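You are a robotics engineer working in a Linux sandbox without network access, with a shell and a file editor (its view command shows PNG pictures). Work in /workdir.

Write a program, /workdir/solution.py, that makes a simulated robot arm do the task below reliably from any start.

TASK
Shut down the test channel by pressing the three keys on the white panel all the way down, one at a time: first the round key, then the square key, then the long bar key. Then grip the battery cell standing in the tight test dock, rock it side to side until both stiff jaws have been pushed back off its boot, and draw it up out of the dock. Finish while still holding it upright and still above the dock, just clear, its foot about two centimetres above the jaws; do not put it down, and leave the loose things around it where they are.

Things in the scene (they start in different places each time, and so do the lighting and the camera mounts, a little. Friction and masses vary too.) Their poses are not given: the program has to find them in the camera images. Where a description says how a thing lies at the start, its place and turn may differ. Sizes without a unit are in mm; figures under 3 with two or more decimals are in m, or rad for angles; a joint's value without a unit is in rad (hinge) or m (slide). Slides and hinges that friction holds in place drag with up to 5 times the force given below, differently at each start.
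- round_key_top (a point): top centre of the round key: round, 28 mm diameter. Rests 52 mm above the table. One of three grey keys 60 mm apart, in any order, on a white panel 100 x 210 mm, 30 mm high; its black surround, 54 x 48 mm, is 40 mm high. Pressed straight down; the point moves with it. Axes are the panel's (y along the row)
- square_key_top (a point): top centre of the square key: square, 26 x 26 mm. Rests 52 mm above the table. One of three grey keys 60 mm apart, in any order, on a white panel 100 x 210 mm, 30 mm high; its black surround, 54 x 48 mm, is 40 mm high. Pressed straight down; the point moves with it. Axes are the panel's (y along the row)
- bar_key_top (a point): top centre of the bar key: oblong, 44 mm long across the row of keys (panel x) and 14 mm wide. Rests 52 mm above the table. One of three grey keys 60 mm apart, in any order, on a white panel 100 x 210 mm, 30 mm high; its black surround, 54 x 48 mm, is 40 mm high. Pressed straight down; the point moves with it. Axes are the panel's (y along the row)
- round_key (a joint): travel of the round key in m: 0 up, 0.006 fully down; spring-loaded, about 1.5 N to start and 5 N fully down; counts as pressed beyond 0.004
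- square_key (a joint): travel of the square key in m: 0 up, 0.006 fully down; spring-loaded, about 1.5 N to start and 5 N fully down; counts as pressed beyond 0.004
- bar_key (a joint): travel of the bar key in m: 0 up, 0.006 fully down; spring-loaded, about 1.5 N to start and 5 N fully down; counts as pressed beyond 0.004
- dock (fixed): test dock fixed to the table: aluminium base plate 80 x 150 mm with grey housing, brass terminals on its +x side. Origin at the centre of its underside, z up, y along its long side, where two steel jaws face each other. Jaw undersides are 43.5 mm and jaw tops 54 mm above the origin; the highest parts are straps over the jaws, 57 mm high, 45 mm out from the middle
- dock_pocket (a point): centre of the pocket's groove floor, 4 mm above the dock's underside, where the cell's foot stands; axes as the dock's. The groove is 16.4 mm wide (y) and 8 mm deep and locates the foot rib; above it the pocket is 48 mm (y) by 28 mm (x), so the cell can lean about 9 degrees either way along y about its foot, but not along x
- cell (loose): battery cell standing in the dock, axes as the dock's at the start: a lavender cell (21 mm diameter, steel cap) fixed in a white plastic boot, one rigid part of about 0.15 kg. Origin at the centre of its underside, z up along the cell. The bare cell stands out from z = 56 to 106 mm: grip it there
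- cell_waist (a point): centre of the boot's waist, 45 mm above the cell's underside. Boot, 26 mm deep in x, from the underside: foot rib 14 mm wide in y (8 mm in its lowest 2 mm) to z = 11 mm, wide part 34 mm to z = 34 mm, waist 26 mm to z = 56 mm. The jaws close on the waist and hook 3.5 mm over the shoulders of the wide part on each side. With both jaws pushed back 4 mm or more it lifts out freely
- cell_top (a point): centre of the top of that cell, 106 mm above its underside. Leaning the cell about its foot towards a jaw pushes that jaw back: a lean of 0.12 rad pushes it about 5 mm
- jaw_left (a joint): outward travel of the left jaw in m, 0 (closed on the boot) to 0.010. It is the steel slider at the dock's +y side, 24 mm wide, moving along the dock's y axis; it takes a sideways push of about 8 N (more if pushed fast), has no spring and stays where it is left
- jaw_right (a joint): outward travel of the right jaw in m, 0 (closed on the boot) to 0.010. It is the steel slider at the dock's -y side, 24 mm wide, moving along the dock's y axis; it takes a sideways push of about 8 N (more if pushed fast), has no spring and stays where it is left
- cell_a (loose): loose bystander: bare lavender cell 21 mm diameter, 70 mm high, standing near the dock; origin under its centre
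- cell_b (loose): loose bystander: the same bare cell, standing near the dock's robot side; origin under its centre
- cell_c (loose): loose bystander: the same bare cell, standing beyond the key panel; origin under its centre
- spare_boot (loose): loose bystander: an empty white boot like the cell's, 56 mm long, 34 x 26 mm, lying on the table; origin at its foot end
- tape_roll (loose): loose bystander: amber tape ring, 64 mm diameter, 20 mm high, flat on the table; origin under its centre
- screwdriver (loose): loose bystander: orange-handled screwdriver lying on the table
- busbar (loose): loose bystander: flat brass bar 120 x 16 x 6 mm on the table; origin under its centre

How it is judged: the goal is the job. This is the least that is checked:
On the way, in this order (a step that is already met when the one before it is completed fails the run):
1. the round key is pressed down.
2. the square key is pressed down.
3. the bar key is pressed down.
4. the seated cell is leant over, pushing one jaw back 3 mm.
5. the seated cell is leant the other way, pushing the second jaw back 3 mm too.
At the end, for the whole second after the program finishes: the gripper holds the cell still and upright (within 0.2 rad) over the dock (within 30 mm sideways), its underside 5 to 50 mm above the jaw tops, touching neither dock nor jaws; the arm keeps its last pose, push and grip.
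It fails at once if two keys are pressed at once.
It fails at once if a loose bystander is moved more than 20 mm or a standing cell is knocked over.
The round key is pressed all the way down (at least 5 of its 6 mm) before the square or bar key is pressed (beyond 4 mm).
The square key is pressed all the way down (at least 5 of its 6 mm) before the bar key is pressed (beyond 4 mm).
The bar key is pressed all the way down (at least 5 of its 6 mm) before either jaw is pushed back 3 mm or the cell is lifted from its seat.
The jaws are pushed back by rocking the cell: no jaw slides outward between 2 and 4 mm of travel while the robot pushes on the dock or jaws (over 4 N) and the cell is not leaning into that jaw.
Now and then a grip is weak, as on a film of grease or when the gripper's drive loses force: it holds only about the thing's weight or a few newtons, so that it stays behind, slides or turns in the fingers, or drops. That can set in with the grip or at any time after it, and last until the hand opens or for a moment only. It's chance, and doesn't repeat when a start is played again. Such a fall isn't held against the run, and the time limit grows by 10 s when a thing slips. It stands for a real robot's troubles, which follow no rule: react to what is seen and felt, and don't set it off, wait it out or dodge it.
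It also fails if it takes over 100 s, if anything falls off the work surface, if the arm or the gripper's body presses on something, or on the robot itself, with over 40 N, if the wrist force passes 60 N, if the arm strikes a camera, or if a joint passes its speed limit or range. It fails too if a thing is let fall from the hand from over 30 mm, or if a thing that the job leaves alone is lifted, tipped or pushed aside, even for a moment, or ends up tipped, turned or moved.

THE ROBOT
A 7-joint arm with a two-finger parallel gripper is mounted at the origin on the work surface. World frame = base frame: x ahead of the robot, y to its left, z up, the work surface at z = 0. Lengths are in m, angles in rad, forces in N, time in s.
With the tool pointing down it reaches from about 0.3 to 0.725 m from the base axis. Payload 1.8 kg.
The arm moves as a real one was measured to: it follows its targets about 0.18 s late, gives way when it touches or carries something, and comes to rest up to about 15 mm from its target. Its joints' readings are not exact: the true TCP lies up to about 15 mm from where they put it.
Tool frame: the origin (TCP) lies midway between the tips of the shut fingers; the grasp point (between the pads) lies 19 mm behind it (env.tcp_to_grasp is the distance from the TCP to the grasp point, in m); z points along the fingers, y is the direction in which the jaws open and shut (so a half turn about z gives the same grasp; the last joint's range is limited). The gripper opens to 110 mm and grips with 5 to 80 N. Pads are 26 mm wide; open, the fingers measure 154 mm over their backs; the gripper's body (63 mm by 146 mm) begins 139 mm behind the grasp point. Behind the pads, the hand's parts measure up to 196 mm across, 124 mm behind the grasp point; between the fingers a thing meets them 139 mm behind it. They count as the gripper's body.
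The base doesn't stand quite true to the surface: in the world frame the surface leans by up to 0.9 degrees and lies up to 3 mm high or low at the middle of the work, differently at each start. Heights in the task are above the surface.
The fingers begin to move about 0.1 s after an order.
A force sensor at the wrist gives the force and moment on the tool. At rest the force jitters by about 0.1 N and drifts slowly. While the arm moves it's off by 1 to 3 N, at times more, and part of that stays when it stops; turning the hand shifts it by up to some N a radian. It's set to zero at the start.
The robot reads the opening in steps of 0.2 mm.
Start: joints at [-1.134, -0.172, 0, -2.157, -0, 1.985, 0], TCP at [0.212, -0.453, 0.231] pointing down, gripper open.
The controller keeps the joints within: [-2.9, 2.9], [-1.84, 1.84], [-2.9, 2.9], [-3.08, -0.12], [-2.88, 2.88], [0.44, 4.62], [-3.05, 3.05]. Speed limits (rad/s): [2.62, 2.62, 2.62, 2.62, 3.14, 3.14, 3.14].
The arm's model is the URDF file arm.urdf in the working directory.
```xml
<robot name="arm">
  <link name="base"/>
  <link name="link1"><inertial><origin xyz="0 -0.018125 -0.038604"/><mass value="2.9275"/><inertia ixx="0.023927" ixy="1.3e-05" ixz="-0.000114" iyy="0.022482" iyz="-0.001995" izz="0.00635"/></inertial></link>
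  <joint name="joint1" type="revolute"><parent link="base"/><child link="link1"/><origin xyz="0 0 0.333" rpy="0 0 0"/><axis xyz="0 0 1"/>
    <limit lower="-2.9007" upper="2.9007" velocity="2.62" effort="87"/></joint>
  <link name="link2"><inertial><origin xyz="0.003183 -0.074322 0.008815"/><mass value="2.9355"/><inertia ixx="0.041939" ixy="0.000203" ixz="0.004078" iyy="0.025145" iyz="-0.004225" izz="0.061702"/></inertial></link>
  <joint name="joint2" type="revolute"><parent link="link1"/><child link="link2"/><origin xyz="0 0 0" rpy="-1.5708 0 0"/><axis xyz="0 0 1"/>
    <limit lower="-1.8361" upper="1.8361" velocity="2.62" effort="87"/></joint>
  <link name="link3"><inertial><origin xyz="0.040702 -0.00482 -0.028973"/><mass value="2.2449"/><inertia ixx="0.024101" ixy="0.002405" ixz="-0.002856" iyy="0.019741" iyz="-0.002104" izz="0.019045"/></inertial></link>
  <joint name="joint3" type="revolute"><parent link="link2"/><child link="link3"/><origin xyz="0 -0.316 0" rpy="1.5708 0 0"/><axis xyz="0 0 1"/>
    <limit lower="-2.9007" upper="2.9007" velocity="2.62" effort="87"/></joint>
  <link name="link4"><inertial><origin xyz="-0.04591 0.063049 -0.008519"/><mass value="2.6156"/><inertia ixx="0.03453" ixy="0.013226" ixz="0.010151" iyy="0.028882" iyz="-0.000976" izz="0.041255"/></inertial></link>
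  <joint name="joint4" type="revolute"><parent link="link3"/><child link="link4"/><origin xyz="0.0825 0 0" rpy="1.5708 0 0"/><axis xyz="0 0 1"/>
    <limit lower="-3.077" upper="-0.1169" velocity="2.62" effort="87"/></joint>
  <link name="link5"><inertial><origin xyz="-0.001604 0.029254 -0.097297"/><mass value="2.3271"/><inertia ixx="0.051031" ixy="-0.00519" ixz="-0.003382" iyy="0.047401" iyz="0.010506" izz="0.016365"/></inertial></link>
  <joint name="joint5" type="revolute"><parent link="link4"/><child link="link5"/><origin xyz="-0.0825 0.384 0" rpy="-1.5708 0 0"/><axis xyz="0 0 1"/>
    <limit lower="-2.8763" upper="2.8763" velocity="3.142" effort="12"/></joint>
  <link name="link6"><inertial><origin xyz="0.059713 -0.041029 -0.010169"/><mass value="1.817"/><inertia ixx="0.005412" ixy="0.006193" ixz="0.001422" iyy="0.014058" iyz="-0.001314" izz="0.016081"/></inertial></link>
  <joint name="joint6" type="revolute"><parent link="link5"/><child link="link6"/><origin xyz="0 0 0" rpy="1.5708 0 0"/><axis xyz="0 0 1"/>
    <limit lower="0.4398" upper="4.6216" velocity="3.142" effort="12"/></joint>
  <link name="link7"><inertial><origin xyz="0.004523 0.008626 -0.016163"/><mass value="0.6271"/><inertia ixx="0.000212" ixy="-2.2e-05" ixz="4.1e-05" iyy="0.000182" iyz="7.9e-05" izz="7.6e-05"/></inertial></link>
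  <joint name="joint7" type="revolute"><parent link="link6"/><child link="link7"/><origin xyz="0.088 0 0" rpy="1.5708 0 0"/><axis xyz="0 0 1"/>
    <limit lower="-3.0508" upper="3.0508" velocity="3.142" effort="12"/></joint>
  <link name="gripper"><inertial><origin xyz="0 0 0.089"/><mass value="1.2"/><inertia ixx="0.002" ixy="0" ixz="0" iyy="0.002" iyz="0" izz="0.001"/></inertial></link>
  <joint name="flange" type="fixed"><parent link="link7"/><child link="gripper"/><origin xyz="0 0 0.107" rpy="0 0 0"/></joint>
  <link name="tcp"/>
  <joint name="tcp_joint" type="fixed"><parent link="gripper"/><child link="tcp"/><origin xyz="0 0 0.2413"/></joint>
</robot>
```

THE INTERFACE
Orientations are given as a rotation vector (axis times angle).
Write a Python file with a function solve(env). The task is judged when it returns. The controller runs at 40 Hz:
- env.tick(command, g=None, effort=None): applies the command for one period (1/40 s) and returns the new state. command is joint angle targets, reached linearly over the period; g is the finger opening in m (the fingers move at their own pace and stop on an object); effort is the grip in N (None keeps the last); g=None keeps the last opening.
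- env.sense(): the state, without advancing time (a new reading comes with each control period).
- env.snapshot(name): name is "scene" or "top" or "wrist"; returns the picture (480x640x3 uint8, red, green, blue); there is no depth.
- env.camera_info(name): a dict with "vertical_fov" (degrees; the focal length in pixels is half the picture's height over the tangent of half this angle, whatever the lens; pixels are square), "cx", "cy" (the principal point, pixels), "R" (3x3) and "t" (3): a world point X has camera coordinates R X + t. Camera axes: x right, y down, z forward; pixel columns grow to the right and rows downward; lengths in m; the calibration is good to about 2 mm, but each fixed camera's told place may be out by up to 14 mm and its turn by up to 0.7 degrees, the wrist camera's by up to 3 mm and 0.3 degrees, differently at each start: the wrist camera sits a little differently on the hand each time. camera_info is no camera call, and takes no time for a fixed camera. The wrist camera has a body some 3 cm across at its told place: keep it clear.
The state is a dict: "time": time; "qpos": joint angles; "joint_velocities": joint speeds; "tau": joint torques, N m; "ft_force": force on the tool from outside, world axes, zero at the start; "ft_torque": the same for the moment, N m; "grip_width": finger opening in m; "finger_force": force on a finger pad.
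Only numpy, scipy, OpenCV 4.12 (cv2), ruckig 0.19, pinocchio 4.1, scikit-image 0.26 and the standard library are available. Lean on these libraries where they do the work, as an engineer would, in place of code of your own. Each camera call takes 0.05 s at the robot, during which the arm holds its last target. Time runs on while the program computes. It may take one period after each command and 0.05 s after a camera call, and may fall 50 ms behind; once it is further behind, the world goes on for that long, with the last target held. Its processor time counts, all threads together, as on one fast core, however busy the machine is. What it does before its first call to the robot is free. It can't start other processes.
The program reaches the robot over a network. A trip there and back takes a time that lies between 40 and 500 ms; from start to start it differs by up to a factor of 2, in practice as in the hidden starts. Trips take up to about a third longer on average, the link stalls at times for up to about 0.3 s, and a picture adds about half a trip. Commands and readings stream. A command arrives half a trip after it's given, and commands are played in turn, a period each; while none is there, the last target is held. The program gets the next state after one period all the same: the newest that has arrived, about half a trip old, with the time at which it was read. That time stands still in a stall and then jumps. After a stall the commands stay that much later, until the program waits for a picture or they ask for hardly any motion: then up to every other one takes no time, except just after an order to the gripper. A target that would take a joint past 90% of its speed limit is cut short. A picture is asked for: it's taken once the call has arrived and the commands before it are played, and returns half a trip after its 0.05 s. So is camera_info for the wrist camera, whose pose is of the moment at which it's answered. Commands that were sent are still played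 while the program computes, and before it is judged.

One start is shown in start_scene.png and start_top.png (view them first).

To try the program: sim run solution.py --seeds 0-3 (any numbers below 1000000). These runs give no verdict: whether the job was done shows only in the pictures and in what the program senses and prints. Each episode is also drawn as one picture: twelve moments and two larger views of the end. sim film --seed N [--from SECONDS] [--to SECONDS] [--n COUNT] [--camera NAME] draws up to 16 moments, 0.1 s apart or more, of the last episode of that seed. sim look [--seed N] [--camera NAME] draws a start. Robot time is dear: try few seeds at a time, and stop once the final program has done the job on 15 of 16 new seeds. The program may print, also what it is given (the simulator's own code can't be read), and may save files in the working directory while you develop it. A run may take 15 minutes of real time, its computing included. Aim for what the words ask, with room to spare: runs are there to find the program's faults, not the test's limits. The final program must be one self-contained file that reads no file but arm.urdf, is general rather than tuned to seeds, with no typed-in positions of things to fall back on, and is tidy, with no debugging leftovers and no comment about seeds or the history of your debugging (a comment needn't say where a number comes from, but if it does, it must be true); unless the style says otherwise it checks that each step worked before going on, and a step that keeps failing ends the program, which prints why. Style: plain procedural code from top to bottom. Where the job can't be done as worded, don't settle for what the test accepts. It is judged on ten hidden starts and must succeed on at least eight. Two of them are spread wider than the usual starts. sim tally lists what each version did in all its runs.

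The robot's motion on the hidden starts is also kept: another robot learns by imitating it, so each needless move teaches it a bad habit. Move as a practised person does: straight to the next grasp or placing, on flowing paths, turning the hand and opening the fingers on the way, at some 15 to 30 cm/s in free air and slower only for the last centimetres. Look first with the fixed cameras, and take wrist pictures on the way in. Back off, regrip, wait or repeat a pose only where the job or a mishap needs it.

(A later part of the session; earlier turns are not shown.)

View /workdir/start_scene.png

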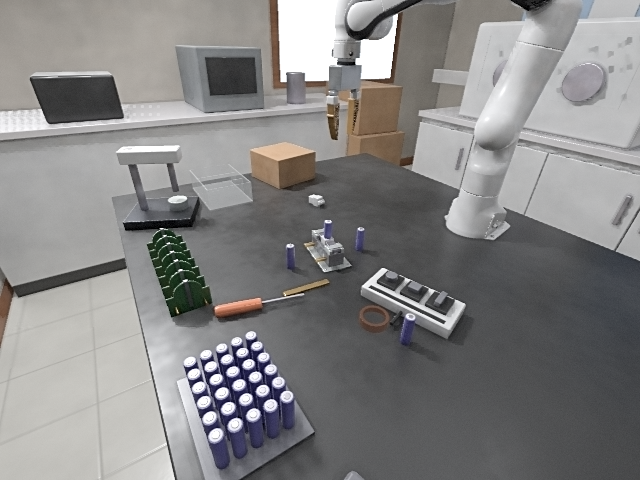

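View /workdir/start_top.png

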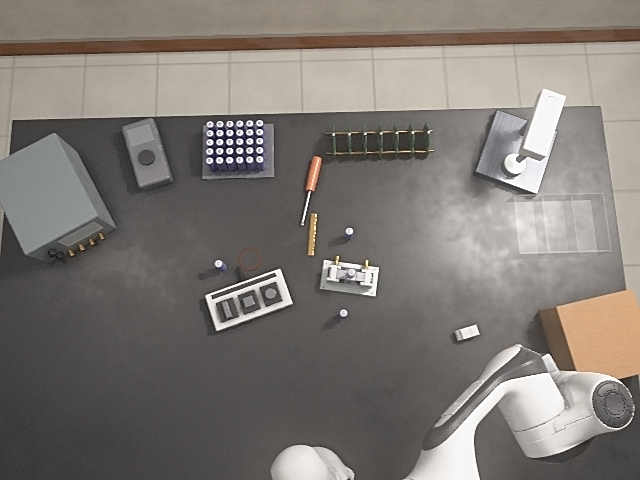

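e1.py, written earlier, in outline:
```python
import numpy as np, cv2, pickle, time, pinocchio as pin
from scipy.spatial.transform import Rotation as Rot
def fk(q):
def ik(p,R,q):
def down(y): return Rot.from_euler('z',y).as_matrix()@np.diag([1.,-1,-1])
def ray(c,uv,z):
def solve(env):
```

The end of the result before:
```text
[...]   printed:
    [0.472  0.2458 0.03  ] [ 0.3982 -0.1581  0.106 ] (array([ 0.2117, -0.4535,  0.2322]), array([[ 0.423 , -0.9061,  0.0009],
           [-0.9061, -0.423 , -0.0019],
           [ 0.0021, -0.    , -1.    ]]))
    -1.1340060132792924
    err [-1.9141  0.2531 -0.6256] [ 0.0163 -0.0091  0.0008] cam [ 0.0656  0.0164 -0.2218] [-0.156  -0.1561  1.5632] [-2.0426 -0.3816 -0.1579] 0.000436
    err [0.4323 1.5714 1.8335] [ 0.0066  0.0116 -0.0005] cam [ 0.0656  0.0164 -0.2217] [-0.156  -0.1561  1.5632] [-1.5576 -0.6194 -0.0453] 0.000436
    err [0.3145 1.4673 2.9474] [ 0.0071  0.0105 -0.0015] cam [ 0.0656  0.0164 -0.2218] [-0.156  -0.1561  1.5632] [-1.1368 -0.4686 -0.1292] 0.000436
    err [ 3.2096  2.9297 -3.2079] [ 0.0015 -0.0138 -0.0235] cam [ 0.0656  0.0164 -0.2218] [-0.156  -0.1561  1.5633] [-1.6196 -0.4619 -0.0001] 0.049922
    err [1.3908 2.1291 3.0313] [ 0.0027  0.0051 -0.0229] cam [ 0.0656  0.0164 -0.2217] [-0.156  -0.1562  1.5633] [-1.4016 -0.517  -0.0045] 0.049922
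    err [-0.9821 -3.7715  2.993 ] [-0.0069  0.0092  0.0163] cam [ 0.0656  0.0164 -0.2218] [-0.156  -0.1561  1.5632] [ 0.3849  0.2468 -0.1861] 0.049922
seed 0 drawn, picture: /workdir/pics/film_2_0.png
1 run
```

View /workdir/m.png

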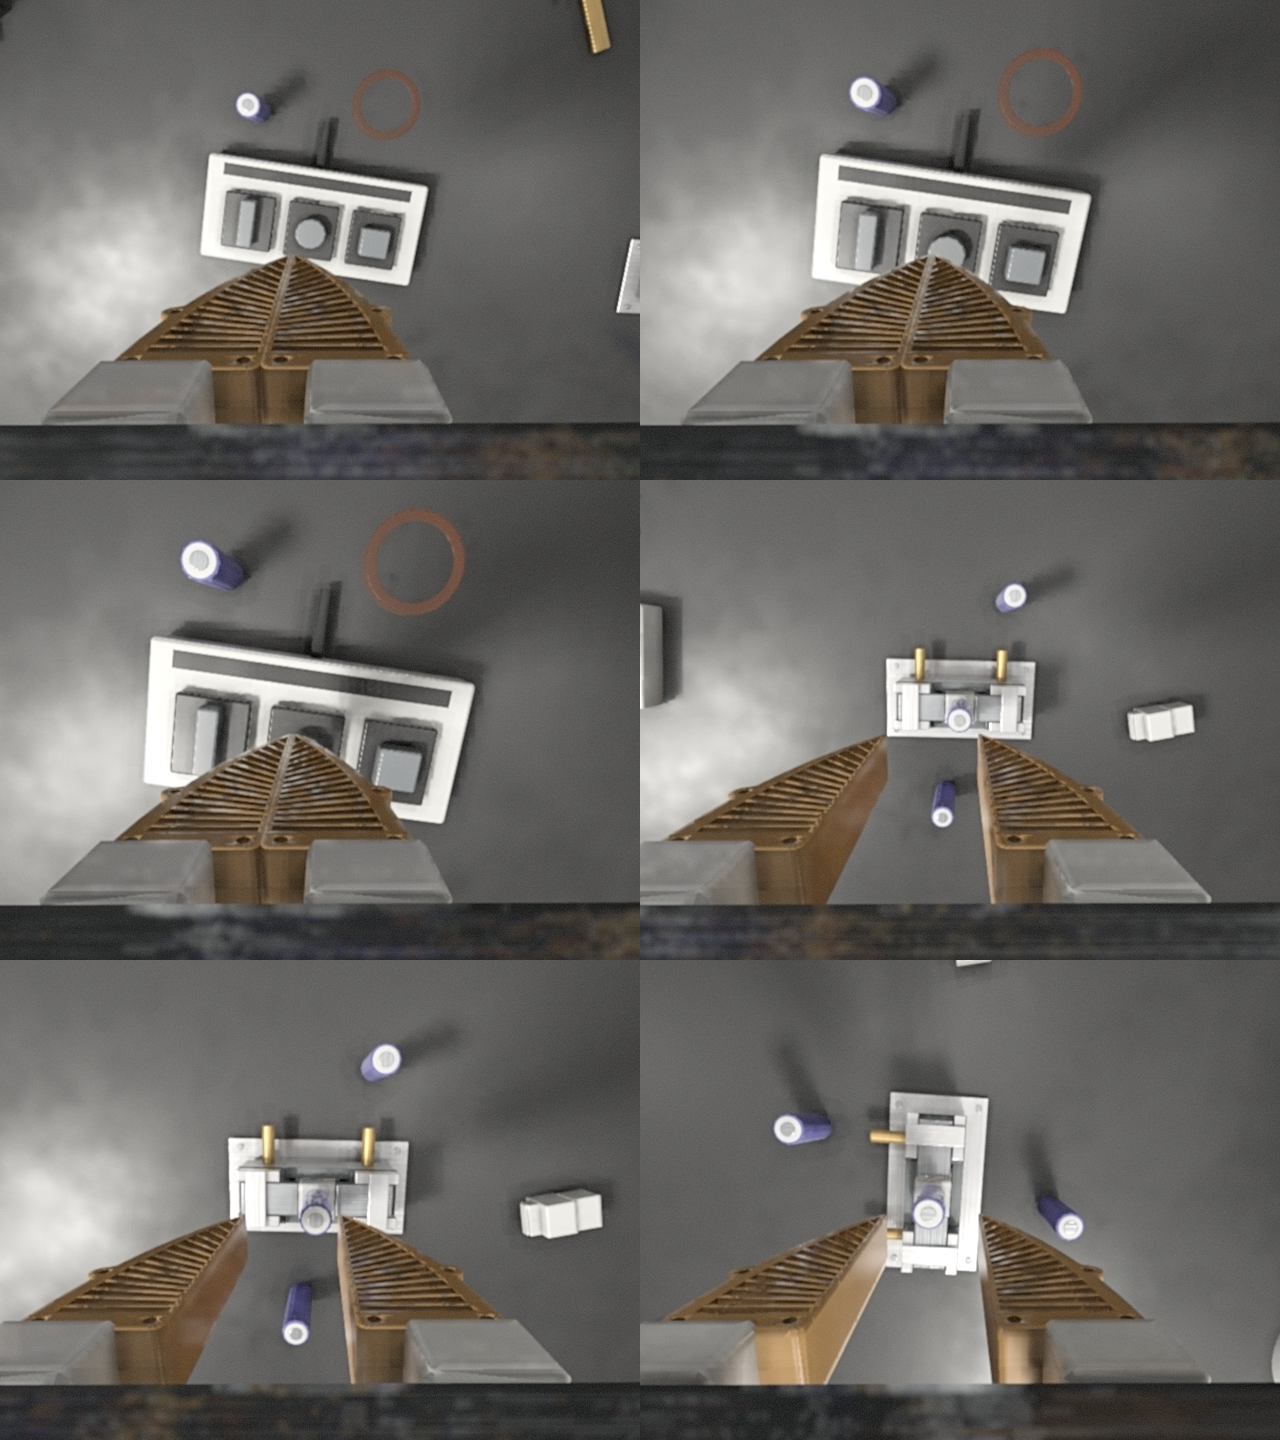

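```bash
cd /workdir; cat > r1.py <<'E'
import pickle,numpy as np,cv2
L,P=pickle.load(open('d/e1.pk','rb'))
def ortho(im,c,ctr,z,half,res):
    f=240/np.tan(np.radians(c['vertical_fov'])/2)
    a=np.arange(-half[0],half[0],res); b=np.arange(-half[1],half[1],res)
    X=np.stack(np.broadcast_arrays(ctr[0]-a[:,None],ctr[1]-b[None,:],z),-1)@c['R'].T+c['t']
    return cv2.remap(im,(X[...,0]/X[...,2]*f+c['cx']).astype('f'),(X[...,1]/X[...,2]*f+c['cy']).astype('f'),cv2.INTER_CUBIC)
z=lambda im,x,y,w,h,k: cv2.resize(im[y:y+h,x:x+w,::-1],None,fx=k,fy=k,interpolation=cv2.INTER_CUBIC)
a=z(P[0][0],190,120,250,180,3.6);b=z(P[3][0],220,140,200,144,4.5);c=z(P[4][0],215,150,200,144,4.5);d=z(P[5][0],160,120,275,198,900/275)
cv2.imwrite('m.png',np.vstack([np.hstack([a,b]),np.hstack([c,d])]))
for cq,s in L[::6]: print('%.2f'%s['time'],np.round((s['qpos']-cq)*1e3,1),np.round(s['ft_force'],1))
E
python3 r1.py
```

View /workdir/m.png

```text
0.00 [-0.  -2.1 -0.  -2.7  0.   2.8 -0. ] [0. 0. 0.]
0.10 [-1.1  0.7 -0.8  0.4 -0.1  2.5  0.2] [ 0.  -0.2  0.1]
0.23 [-7.9 14.7 -3.4 15.5 -0.7  1.4  1.2] [-0.1 -0.1 -0.1]
0.38 [-25.5  45.8  -7.8  48.6  -1.9  -0.7   2.6] [-0.1 -0.2  0.2]
0.54 [-57.   96.4 -12.5 100.7  -4.2  -2.2   3.2] [-0.7 -0.3 -0.6]
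0.70 [-9.850e+01  1.600e+02 -1.770e+01  1.627e+02 -8.400e+00 -9.000e-01
 -1.000e-01] [-1.3 -0.9 -0. ]
0.82 [-157.9  222.4  -21.3  216.6  -14.2    5.8  -13. ] [-1.3 -1.3  0.2]
0.99 [-228.7  256.   -15.8  236.5  -19.4   16.2  -43.7] [-0.6 -0.5 -0.7]
1.13 [-326.3  266.    -3.5  234.9  -21.4   24.7  -99.6] [-0.1 -0.1 -0.4]
1.29 [-414.5  225.4    8.3  194.   -18.9   22.8 -163.2] [-2.2 -1.5 -0.1]
1.45 [-478.5  139.4   19.   124.9  -12.4    5.8 -211.8] [-0.9 -2.3 -0.2]
1.57 [-543.1   39.1   23.9   51.    -7.9  -18.4 -247.2] [-1.7 -0.3  0. ]
1.75 [-484.6  -91.7   30.1  -49.5   -2.1  -42.7 -214.7] [-1.   1.  -0.6]
1.89 [-434.3 -190.6   31.1 -131.5    1.   -58.8 -174.1] [1.2 0.1 0.6]
2.03 [-358.7 -270.6   27.5 -213.5    2.6  -46.1 -121. ] [0.1 0.9 0.1]
2.17 [-293.5 -307.8   28.9 -265.6    5.9  -22.6  -76.4] [-2.4  0.2 -0.9]
2.33 [-221.6 -284.1   36.6 -264.4    9.5    3.2  -39.1] [-1.2  1.5  0.7]
2.49 [-162.1 -222.1   43.8 -222.3   11.6   19.3  -18.8] [-2.5  0.2 -0.8]
2.61 [-131.2 -178.4   46.3 -187.7   12.6   24.1  -12.3] [-1.5 -0.2 -0.6]
2.79 [ -76.9 -101.3   37.8 -115.    12.9   25.4  -10.7] [-0.8  0.5 -0.9]
2.90 [-54.7 -66.6  33.3 -80.1  13.1  25.6 -10.7] [-0.8 -0.4  0.2]
3.07 [-31.5 -33.1  25.  -45.2  13.   25.6 -10.7] [-1.   0.3 -0.1]
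3.25 [-21.9 -20.4  18.9 -30.8  13.1  25.6 -10.7] [-1.3 -0.6  0.1]
3.39 [-20.3 -19.5  16.3 -28.5  13.   24.7 -10.7] [-1.7 -0.7  0.2]
4.02 [-19.9 -19.5  15.6 -27.7  13.1  23.8 -10.8] [-2.1 -0.4 -0.1]
4.17 [-21.7 -21.7  17.4 -21.9  13.2  15.7 -10.9] [-1.9 -0.4 -0. ]
4.32 [-22.8 -31.   18.4   0.3  13.3 -15.8 -10.9] [-1.9 -0.3 -0.1]
4.45 [-22.2 -48.2  17.9  33.8  13.3 -66.9 -11. ] [-1.7 -0.3 -0. ]
4.62 [ -20.8  -62.1   16.4   65.8   13.3 -120.7  -11. ] [-1.7 -1.1  0.6]
4.78 [ -20.1  -60.2   15.6   78.2   13.3 -136.6  -11. ] [-2.  -1.3  1.2]
4.91 [ -19.7  -43.3   15.3   63.2   13.3 -107.8  -11. ] [-0.6 -0.8  0.4]
5.08 [-19.3 -12.9  15.2  34.1  13.4 -53.5 -11. ] [-1.5 -1.2 -1.7]
5.22 [-19.    3.6  15.1  19.7  13.3 -25.4 -11. ] [-1.1 -1.1 -0.7]
5.36 [-18.9   7.3  15.1  15.8  13.3 -17.6 -11. ] [-1.7 -0.4 -0. ]
5.52 [-18.8   7.3  15.1  15.8  13.3 -16.1 -11. ] [-1.7 -0.7  0.1]
6.14 [-18.8   7.   15.1  16.1  13.3 -16.4 -11. ] [-1.5 -0.5 -0.1]
6.30 [-18.8   1.7  15.1  21.   13.3 -26.7 -11. ] [-1.6 -0.6 -0.1]
6.43 [-18.8 -12.7  15.1  33.5  13.4 -53.5 -11. ] [-1.6 -0.6 -0.1]
6.58 [-18.8 -34.   15.1  48.8  13.3 -89.1 -11. ] [-1.5 -0.5  0.2]
6.75 [ -18.8  -53.4   15.1   52.6   13.3 -109.   -11. ] [-1.6 -0.6  0.9]
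6.90 [-18.8 -54.3  15.1  43.6  13.4 -99.9 -11. ] [-2.1 -0.7  2. ]
7.03 [-18.7 -37.7  15.1  30.4  13.3 -71.5 -11. ] [-1.  -1.4  0.1]
7.19 [-18.5 -13.1  15.1  18.1  13.3 -37.3 -11. ] [-1.5 -0.1  0. ]
7.35 [-18.4   0.8  15.1  13.9  13.3 -20.7 -11. ] [-1.2 -0.6 -0.3]
7.49 [-18.4   2.6  15.   13.7  13.3 -18.  -11. ] [-1.4 -0.6  0. ]
7.65 [-18.3   2.6  15.1  13.7  13.3 -17.4 -11. ] [-1.3 -0.6 -0.1]
8.33 [-17.5   4.5  15.6  15.5  13.3 -17.1  -9.6] [-1.2 -0.6 -0.1]
8.47 [ -9.1  21.2  18.7  29.9  13.  -14.9   2.2] [-1.3 -0.4  0. ]
8.63 [14.8 62.4 24.  64.2 13.  -8.  32.1] [-1.4 -0.6 -0.4]
8.76 [ 59.  129.3  28.8 115.4  14.3   7.5  84.3] [-0.6  0.4 -0.2]
8.93 [121.1 203.1  28.1 160.3  18.2  35.8 156.2] [-2.1  0.7  0.1]
9.07 [193.1 254.6  18.8 175.4  20.7  76.2 223.6] [-1.7  0.4 -0.1]
9.22 [265.4 271.6   2.4 159.6  19.  109.4 285.8] [-2.  -1.2 -1.5]
9.38 [303.7 236.4  -7.9 109.6  15.7 123.7 320.3] [-1.5 -0.2  0.5]
9.51 [331.2 192.  -10.4  57.5  13.4 131.3 349.5] [-2.4  0.2 -0.4]
9.68 [283.3 108.1 -14.2   1.1  10.7 106.9 304.1] [-0.5 -2.1  0.9]
9.81 [256.4  59.8 -15.1 -30.9   9.8  94.2 277.3] [-1.6 -1.   0.3]
9.98 [179.   15.1 -23.2 -47.5   6.   70.4 192.9] [-3.2  0.1 -0.8]
10.13 [113.4  -2.5 -30.2 -44.7   3.   52.4 121.1] [-1.3 -0.9 -1.6]
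10.28 [ 63.3  -4.4 -33.5 -28.5   1.6  36.1  66.2] [-2.1 -1.8 -0. ]
10.42 [ 34.9  -4.4 -28.9 -18.7   1.6  27.6  39.1] [-1.8 -1.   0.6]
10.57 [ 21.1  -4.4 -19.7 -15.2   1.6  24.   29.6] [-1.8 -0.7  0.2]
10.72 [ 19.3  -4.4 -14.4 -15.2   1.6  23.4  29.4] [-1.5 -0.5  0.5]
11.36 [ 21.3  -4.7 -15.3 -14.6   0.4  22.4  30.4] [-1.7 -0.4 -0.1]
11.53 [ 27.7  -9.3 -21.1  -2.9  -2.    6.2  32.4] [-1.8 -0.5  0.1]
11.66 [ 30.1 -22.9 -23.3  26.3  -3.2 -36.7  33.4] [-1.7 -0.6  0.1]
11.82 [ 27.  -45.6 -20.3  63.8  -3.6 -96.9  33.1] [-1.6 -0.6 -0.1]
11.97 [  22.9  -66.3  -16.5   92.    -3.7 -151.1   32.4] [-1.3 -1.   0.8]
12.13 [  20.5  -66.3  -14.4   83.5   -3.8 -145.6   31.9] [-1.3 -0.7  0.2]
12.28 [ 19.5 -44.2 -13.6  54.3  -3.8 -98.3  31.7] [-1.9  0.6 -0.4]
12.43 [ 19.  -14.3 -13.3  25.3  -3.8 -44.7  31.5] [-1.8 -0.  -0.6]
12.58 [ 18.9   0.9 -13.3  13.7  -3.8 -20.6  31.4] [-1.4 -0.1 -0.9]
12.73 [ 18.8   2.5 -13.3  12.4  -3.8 -16.5  31.4] [-1.6 -0.4 -0.2]
12.88 [ 18.8   2.6 -13.2  12.4  -3.8 -15.7  31.4] [-1.5 -0.2  0.1]
13.53 [ 19.2   2.6 -13.7  12.4  -4.  -15.6  28. ] [-1.3 -0.5  0.2]
13.68 [ 22.2   2.6 -16.7  12.4  -5.1 -15.6  -0.5] [-1.3 -0.3  0.1]
13.83 [ 28.3   2.6 -22.8  12.4  -7.4 -15.6 -72.6] [-1.6 -0.4  0. ]
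13.98 [  34.5    2.6  -30.7   12.4  -10.6  -15.6 -194. ] [-1.8 -0.1  0.6]
14.12 [  38.3    2.7  -38.2   12.4  -14.2  -15.6 -336.8] [-1.4 -0.5  0.3]
14.25 [  40.1    2.8  -42.    12.4  -17.4  -15.5 -467.5] [-1.2 -0.5 -0.2]
14.43 [  36.1    2.8  -38.2   12.4  -19.9  -15.5 -522.2] [-1.4  0.1 -0.9]
14.58 [  30.5    2.9  -32.5   12.4  -21.1  -15.5 -558.7] [-0.5  0.1 -0.9]
14.72 [  22.6    2.9  -24.7   12.4  -20.3  -15.5 -560.2] [-0.9 -0.8  0.3]
14.88 [  12.6    2.8  -14.9   12.4  -17.7  -15.5 -493. ] [-0.9 -0.8 -1. ]
15.01 [   3.3    2.7   -5.6   12.4  -14.8  -15.5 -432.4] [-0.8 -0.5 -0.5]
15.18 [  -6.2    2.7    3.8   12.4  -11.4  -15.6 -294.1] [0.  0.6 0.2]
15.33 [ -15.6    2.6   13.1   12.4   -8.   -15.6 -171. ] [-0.3  0.3 -0.8]
15.47 [-19.5   2.6  17.   12.4  -6.5 -15.6 -88.2] [ 0.2 -0.2 -0.1]
15.63 [-19.5   2.6  17.   12.4  -6.5 -15.6 -39.7] [ 1.  -0.1 -0.1]
15.76 [-19.4   2.6  16.8  12.4  -6.5 -15.6 -24.8] [ 1.2  0.1 -0.1]
15.90 [-19.3   2.6  16.5  12.4  -6.6 -15.6 -18.8] [ 0.5  0.1 -0.3]
```

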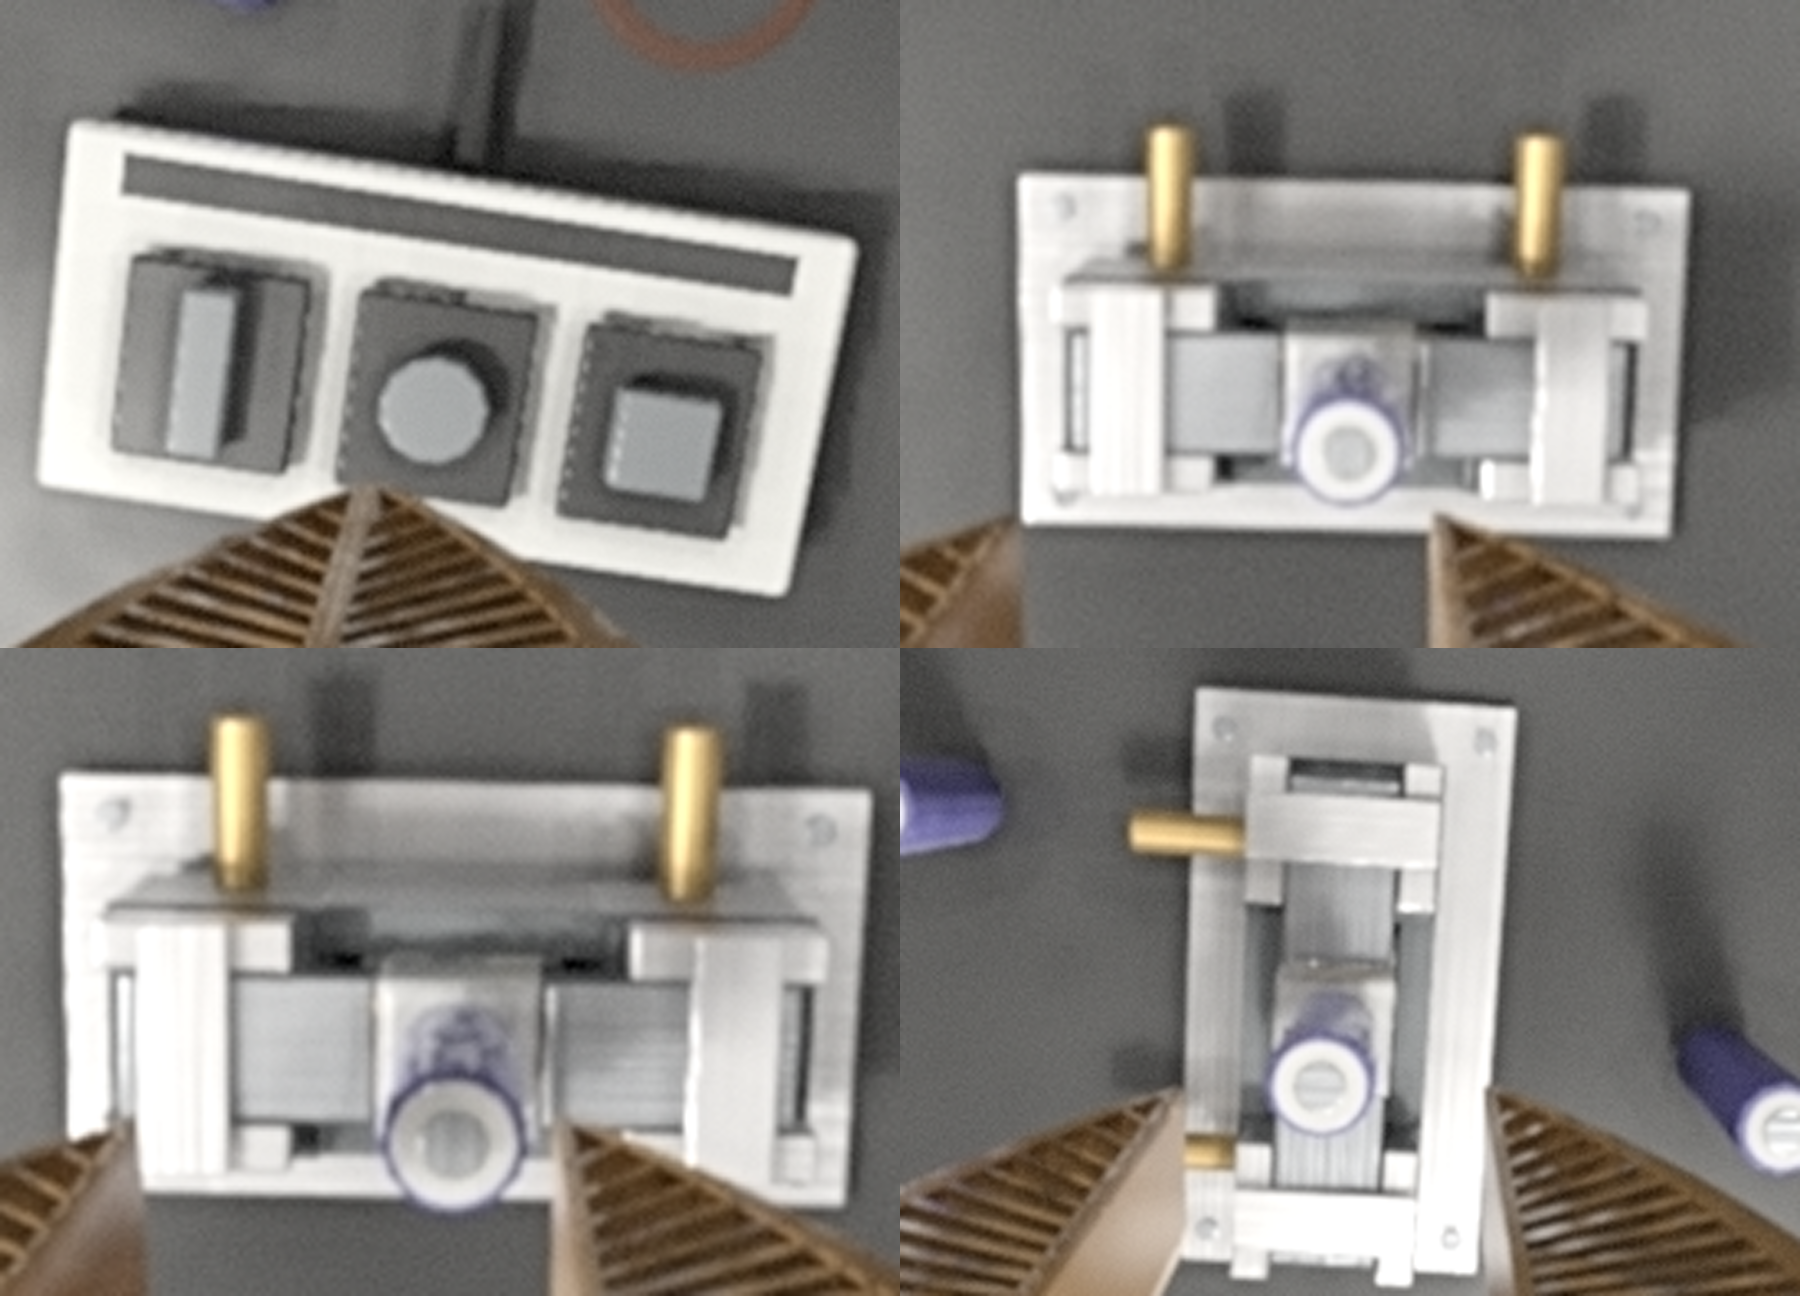

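```bash
cd /workdir; cat > r2.py <<'E'
import pickle,numpy as np,pinocchio as pin
from e1 import *
np.set_printoptions(precision=2,suppress=True,linewidth=170)
L,P=pickle.load(open('d/e1.pk','rb'))
Kq=np.diag([40,30,50,25,35,25,10.])
for i,(cq,s) in enumerate(L):
    if i+1==len(L) or L[i+1][1]['time']-s['time']>.3:
        q=s['qpos']; e=cq-q
        J=pin.computeFrameJacobian(M,D,q,M.getFrameId('gripper'),pin.LOCAL_WORLD_ALIGNED)
        print('tau-g',s['tau']-pin.computeGeneralizedGravity(M,D,q),'Kq e',Kq@e,[ (Kq+J.T@np.diag([k]*3+[15]*3)@J)@e for k in (400,750)])
import matplotlib
E
python3 r2.py
```

```text
tau-g [ 0.88  0.85 -0.65  0.9  -0.57 -0.64  0.23] Kq e [ 0.8   0.59 -0.77  0.7  -0.46 -0.6   0.11] [array([ 1.11,  0.94, -0.44,  1.01, -0.55, -0.58,  0.11]), array([ 1.38,  1.04, -0.16,  1.5 , -0.52, -0.36,  0.11])]
tau-g [ 0.82 -0.02 -0.69 -1.08 -0.6   0.25  0.23] Kq e [ 0.75 -0.22 -0.76 -0.4  -0.47  0.4   0.11] [array([ 1.08, -0.  , -0.44, -0.91, -0.59,  0.32,  0.1 ]), array([ 1.35,  0.28, -0.16, -1.45, -0.57,  0.16,  0.1 ])]
tau-g [ 0.81  0.47 -0.66 -1.25 -0.6   0.26  0.23] Kq e [ 0.73 -0.08 -0.75 -0.34 -0.47  0.44  0.11] [array([ 1.08,  0.46, -0.43, -1.05, -0.6 ,  0.32,  0.09]), array([ 1.36,  1.01, -0.15, -1.74, -0.59,  0.14,  0.09])]
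tau-g [-1.07 -0.07  0.11  0.85 -0.35 -0.64 -0.51] Kq e [-0.76  0.13  0.65  0.38 -0.06 -0.58 -0.29] [array([-0.86, -0.18,  0.55,  0.89, -0.36, -0.61, -0.64]), array([-1.25, -0.62,  0.16,  1.5 , -0.41, -0.46, -0.64])]
tau-g [-0.96  0.46  0.34 -1.04 -0.12  0.26 -0.54] Kq e [-0.75 -0.08  0.66 -0.31  0.13  0.39 -0.31] [array([-0.8 ,  0.31,  0.6 , -0.96, -0.11,  0.3 , -0.66]), array([-1.14,  0.73,  0.26, -1.6 , -0.14,  0.13, -0.66])]
tau-g [ 0.63  0.46 -1.1  -1.03  0.5   0.25  0.53] Kq e [ 0.77 -0.08 -0.82 -0.31  0.23  0.39  0.17] [array([ 0.77,  0.31, -0.86, -0.95,  0.53,  0.29,  0.44]), array([ 0.99,  0.72, -0.63, -1.6 ,  0.54,  0.13,  0.44])]
Traceback (most recent call last):
  File "/workdir/r2.py", line 11, in <module>
    import matplotlib
ModuleNotFoundError: No module named 'matplotlib'
```

```bash
cd /workdir; cat > r3.py <<'E'
import pickle,numpy as np,cv2
from scipy.optimize import least_squares
from scipy.spatial.transform import Rotation as Rot
from e1 import ray
np.set_printoptions(precision=4,suppress=True,linewidth=170)
L,P=pickle.load(open('d/e1.pk','rb'))
def proj(c,X):
    f=240/np.tan(np.radians(c['vertical_fov'])/2); X=X@c['R'].T+c['t']; return X[...,:2]/X[...,2:]*f+[c['cx'],c['cy']]
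def W(p,X): return Rot.from_euler('z',p[3]).apply(X.reshape(-1,3)).reshape(X.shape)+p[:3]
def fit(c,X,uv):
    r=least_squares(lambda p:(proj(c,W(p,X))-uv).ravel(),[.45,0,0,0]); print(r.x,r.fun); return r.x
def ortho(k,p,z,hx,hy,s=4):
    a=-np.arange(-hx,hx,1/s)*1e-3;b=-np.arange(-hy,hy,1/s)*1e-3
    uv=proj(P[k][1],W(p,np.stack(np.broadcast_arrays(a[:,None],b[None],z),-1))).astype('f')
    im=cv2.remap(P[k][0],uv,None,cv2.INTER_CUBIC)[...,::-1].copy()
    for x in range(-hx,hx,10):
        for y in range(-hy,hy,10): cv2.circle(im,((y+hy)*s,(x+hx)*s),2 if x*y else 3,(0,0,255) if x*y else (0,255,0),-1)
    return im
co=np.array([[1,1],[1,-1],[-1,-1],[-1,1]])
u=lambda pts,x,y,k:(np.array(pts)+.5)/k-.5+[x,y]
pp=fit(P[0][1],np.c_[co*[.05,.105],[.03]*4],u([(72,119),(860,238),(783,598),(37,484)],190,120,3.6))
pd=fit(P[3][1],np.c_[co*[.04,.075],[.004]*4],u([(120,174),(791,188),(770,538),(125,521)],220,140,4.5))
pd2=fit(P[4][1],np.c_[co*[.04,.075],[.004]*4][:3],u([(61,774-648),(871,790-648),(848,1206-648)],215,150,4.5))
print(ray(P[3][1],u((448,452),220,140,4.5),pd[2]+.11),ray(P[4][1],u((455,1143-648),215,150,4.5),pd[2]+.11),ray(P[5][1],u((421,1085-648),160,120,900/275),pd[2]+.11))
cv2.imwrite('m.png',np.vstack([np.hstack([ortho(0,pp,.03,60,110),ortho(0,pp,.052,60,110)]),np.hstack([ortho(4,pd2,.054,60,110),ortho(4,pd2,.04,60,110)]),np.hstack([ortho(5,pd2,.054,60,110),ortho(5,pd2,.04,60,110)])]))
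E
python3 r3.py
cat > r4.py <<'E'
import pickle,numpy as np,pinocchio as pin,sys
from e1 import *
from scipy.optimize import least_squares
from scipy.signal import savgol_filter
np.set_printoptions(precision=3,suppress=True,linewidth=170)
L,P=pickle.load(open('d/e1.pk','rb'))
# segments of uninterrupted streaming
segs=[[]]
for i,l in enumerate(L):
    if i and l[1]['time']-L[i-1][1]['time']>.3: segs.append([])
    segs[-1].append(l)
def res(x,full=False):
    Kq,Dq,kx,dx=x[:7],x[7:14],x[14:16],x[16:18]; out=[]
    for k,S in enumerate([s for s in segs if len(s)>20]):
        t=np.array([s['time'] for _,s in S]); C=np.array([c for c,_ in S]); n=np.arange(len(S))*.025
        t0=np.percentile(t-n,50)
        for (c,s) in S[3::2]:
            qt=np.array([np.interp(s['time']-t0-x[18+k],n,C[:,j]) for j in range(7)]); q=s['qpos']
            J=pin.computeFrameJacobian(M,D,q,M.getFrameId('gripper'),pin.LOCAL_WORLD_ALIGNED)
            K=np.diag(Kq)+J.T@np.diag(np.repeat(kx,3))@J; B=np.diag(Dq)+J.T@np.diag(np.repeat(dx,3))@J
            out.append(K@(qt-q)-B@s['joint_velocities']-(s['tau']-pin.computeGeneralizedGravity(M,D,q)))
    return np.array(out) if full else np.ravel(out)
r=least_squares(res,[40,30,50,25,35,25,10,4,6,5,5,3,2,1,400,15,37,2]+[.2]*6,loss='soft_l1',f_scale=.2)
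print(r.x); print(res(r.x,1).std(0),res(r.x,1).mean(0))
q=np.array([s['qpos'] for _,s in L]);v=np.array([s['joint_velocities'] for _,s in L]);tau=np.array([s['tau']-pin.computeGeneralizedGravity(M,D,s['qpos']) for _,s in L])
for j in range(7):
    print(j,[ '%.2f'%np.median(tau[(v[:,j]>a)&(v[:,j]<b),j]) for a,b in [(-2,-.3),(-.3,-.1),(-.1,-.015),(.015,.1),(.1,.3),(.3,2)]])
E
python3 r4.py 2>/dev/null
```

View /workdir/m.png

```text
[ 0.4717  0.2434  0.0091 -0.1483] [ 0.0584 -0.1828 -0.6893  0.4874  0.8909 -0.2054 -0.2291 -0.1117]
[ 0.4021 -0.1687  0.0112 -0.0451] [ 0.1244 -0.1383 -0.157   0.2897  0.2516 -0.2894 -0.2178  0.1327]
[ 0.402  -0.1679  0.0104 -0.0397] [-0.0344  0.1035  0.2269 -0.0286 -0.2015 -0.0784]
[ 0.4011 -0.1689  0.1212] [ 0.4015 -0.1684  0.1212] [ 0.4012 -0.1681  0.1212]
[ 31.134  29.328  56.768  28.565  34.513  25.005   9.49    4.997   6.531   8.021   6.993   1.475   2.724   1.639 403.555  13.463  38.184   1.856   0.281   0.264   0.272
   0.249   0.261   0.244]
[0.402 0.167 0.26  0.144 0.047 0.032 0.091] [ 0.059 -0.068  0.161  0.105  0.023  0.045 -0.094]
0 ['-0.33', '0.10', '-0.88', '0.66', '0.77', '0.21']
1 ['-1.32', '-1.54', '-0.35', '1.14', '1.04', '0.53']
2 ['nan', '-1.09', '-1.30', '0.44', 'nan', 'nan']
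3 ['-1.60', '-1.69', '-1.48', '0.83', '0.75', '0.66']
4 ['nan', 'nan', '-0.94', '1.08', 'nan', 'nan']
5 ['-0.71', '-0.69', '-0.68', '0.28', '0.29', '0.26']
6 ['-0.54', '-0.49', '-0.50', '0.55', '0.53', '0.52']
```

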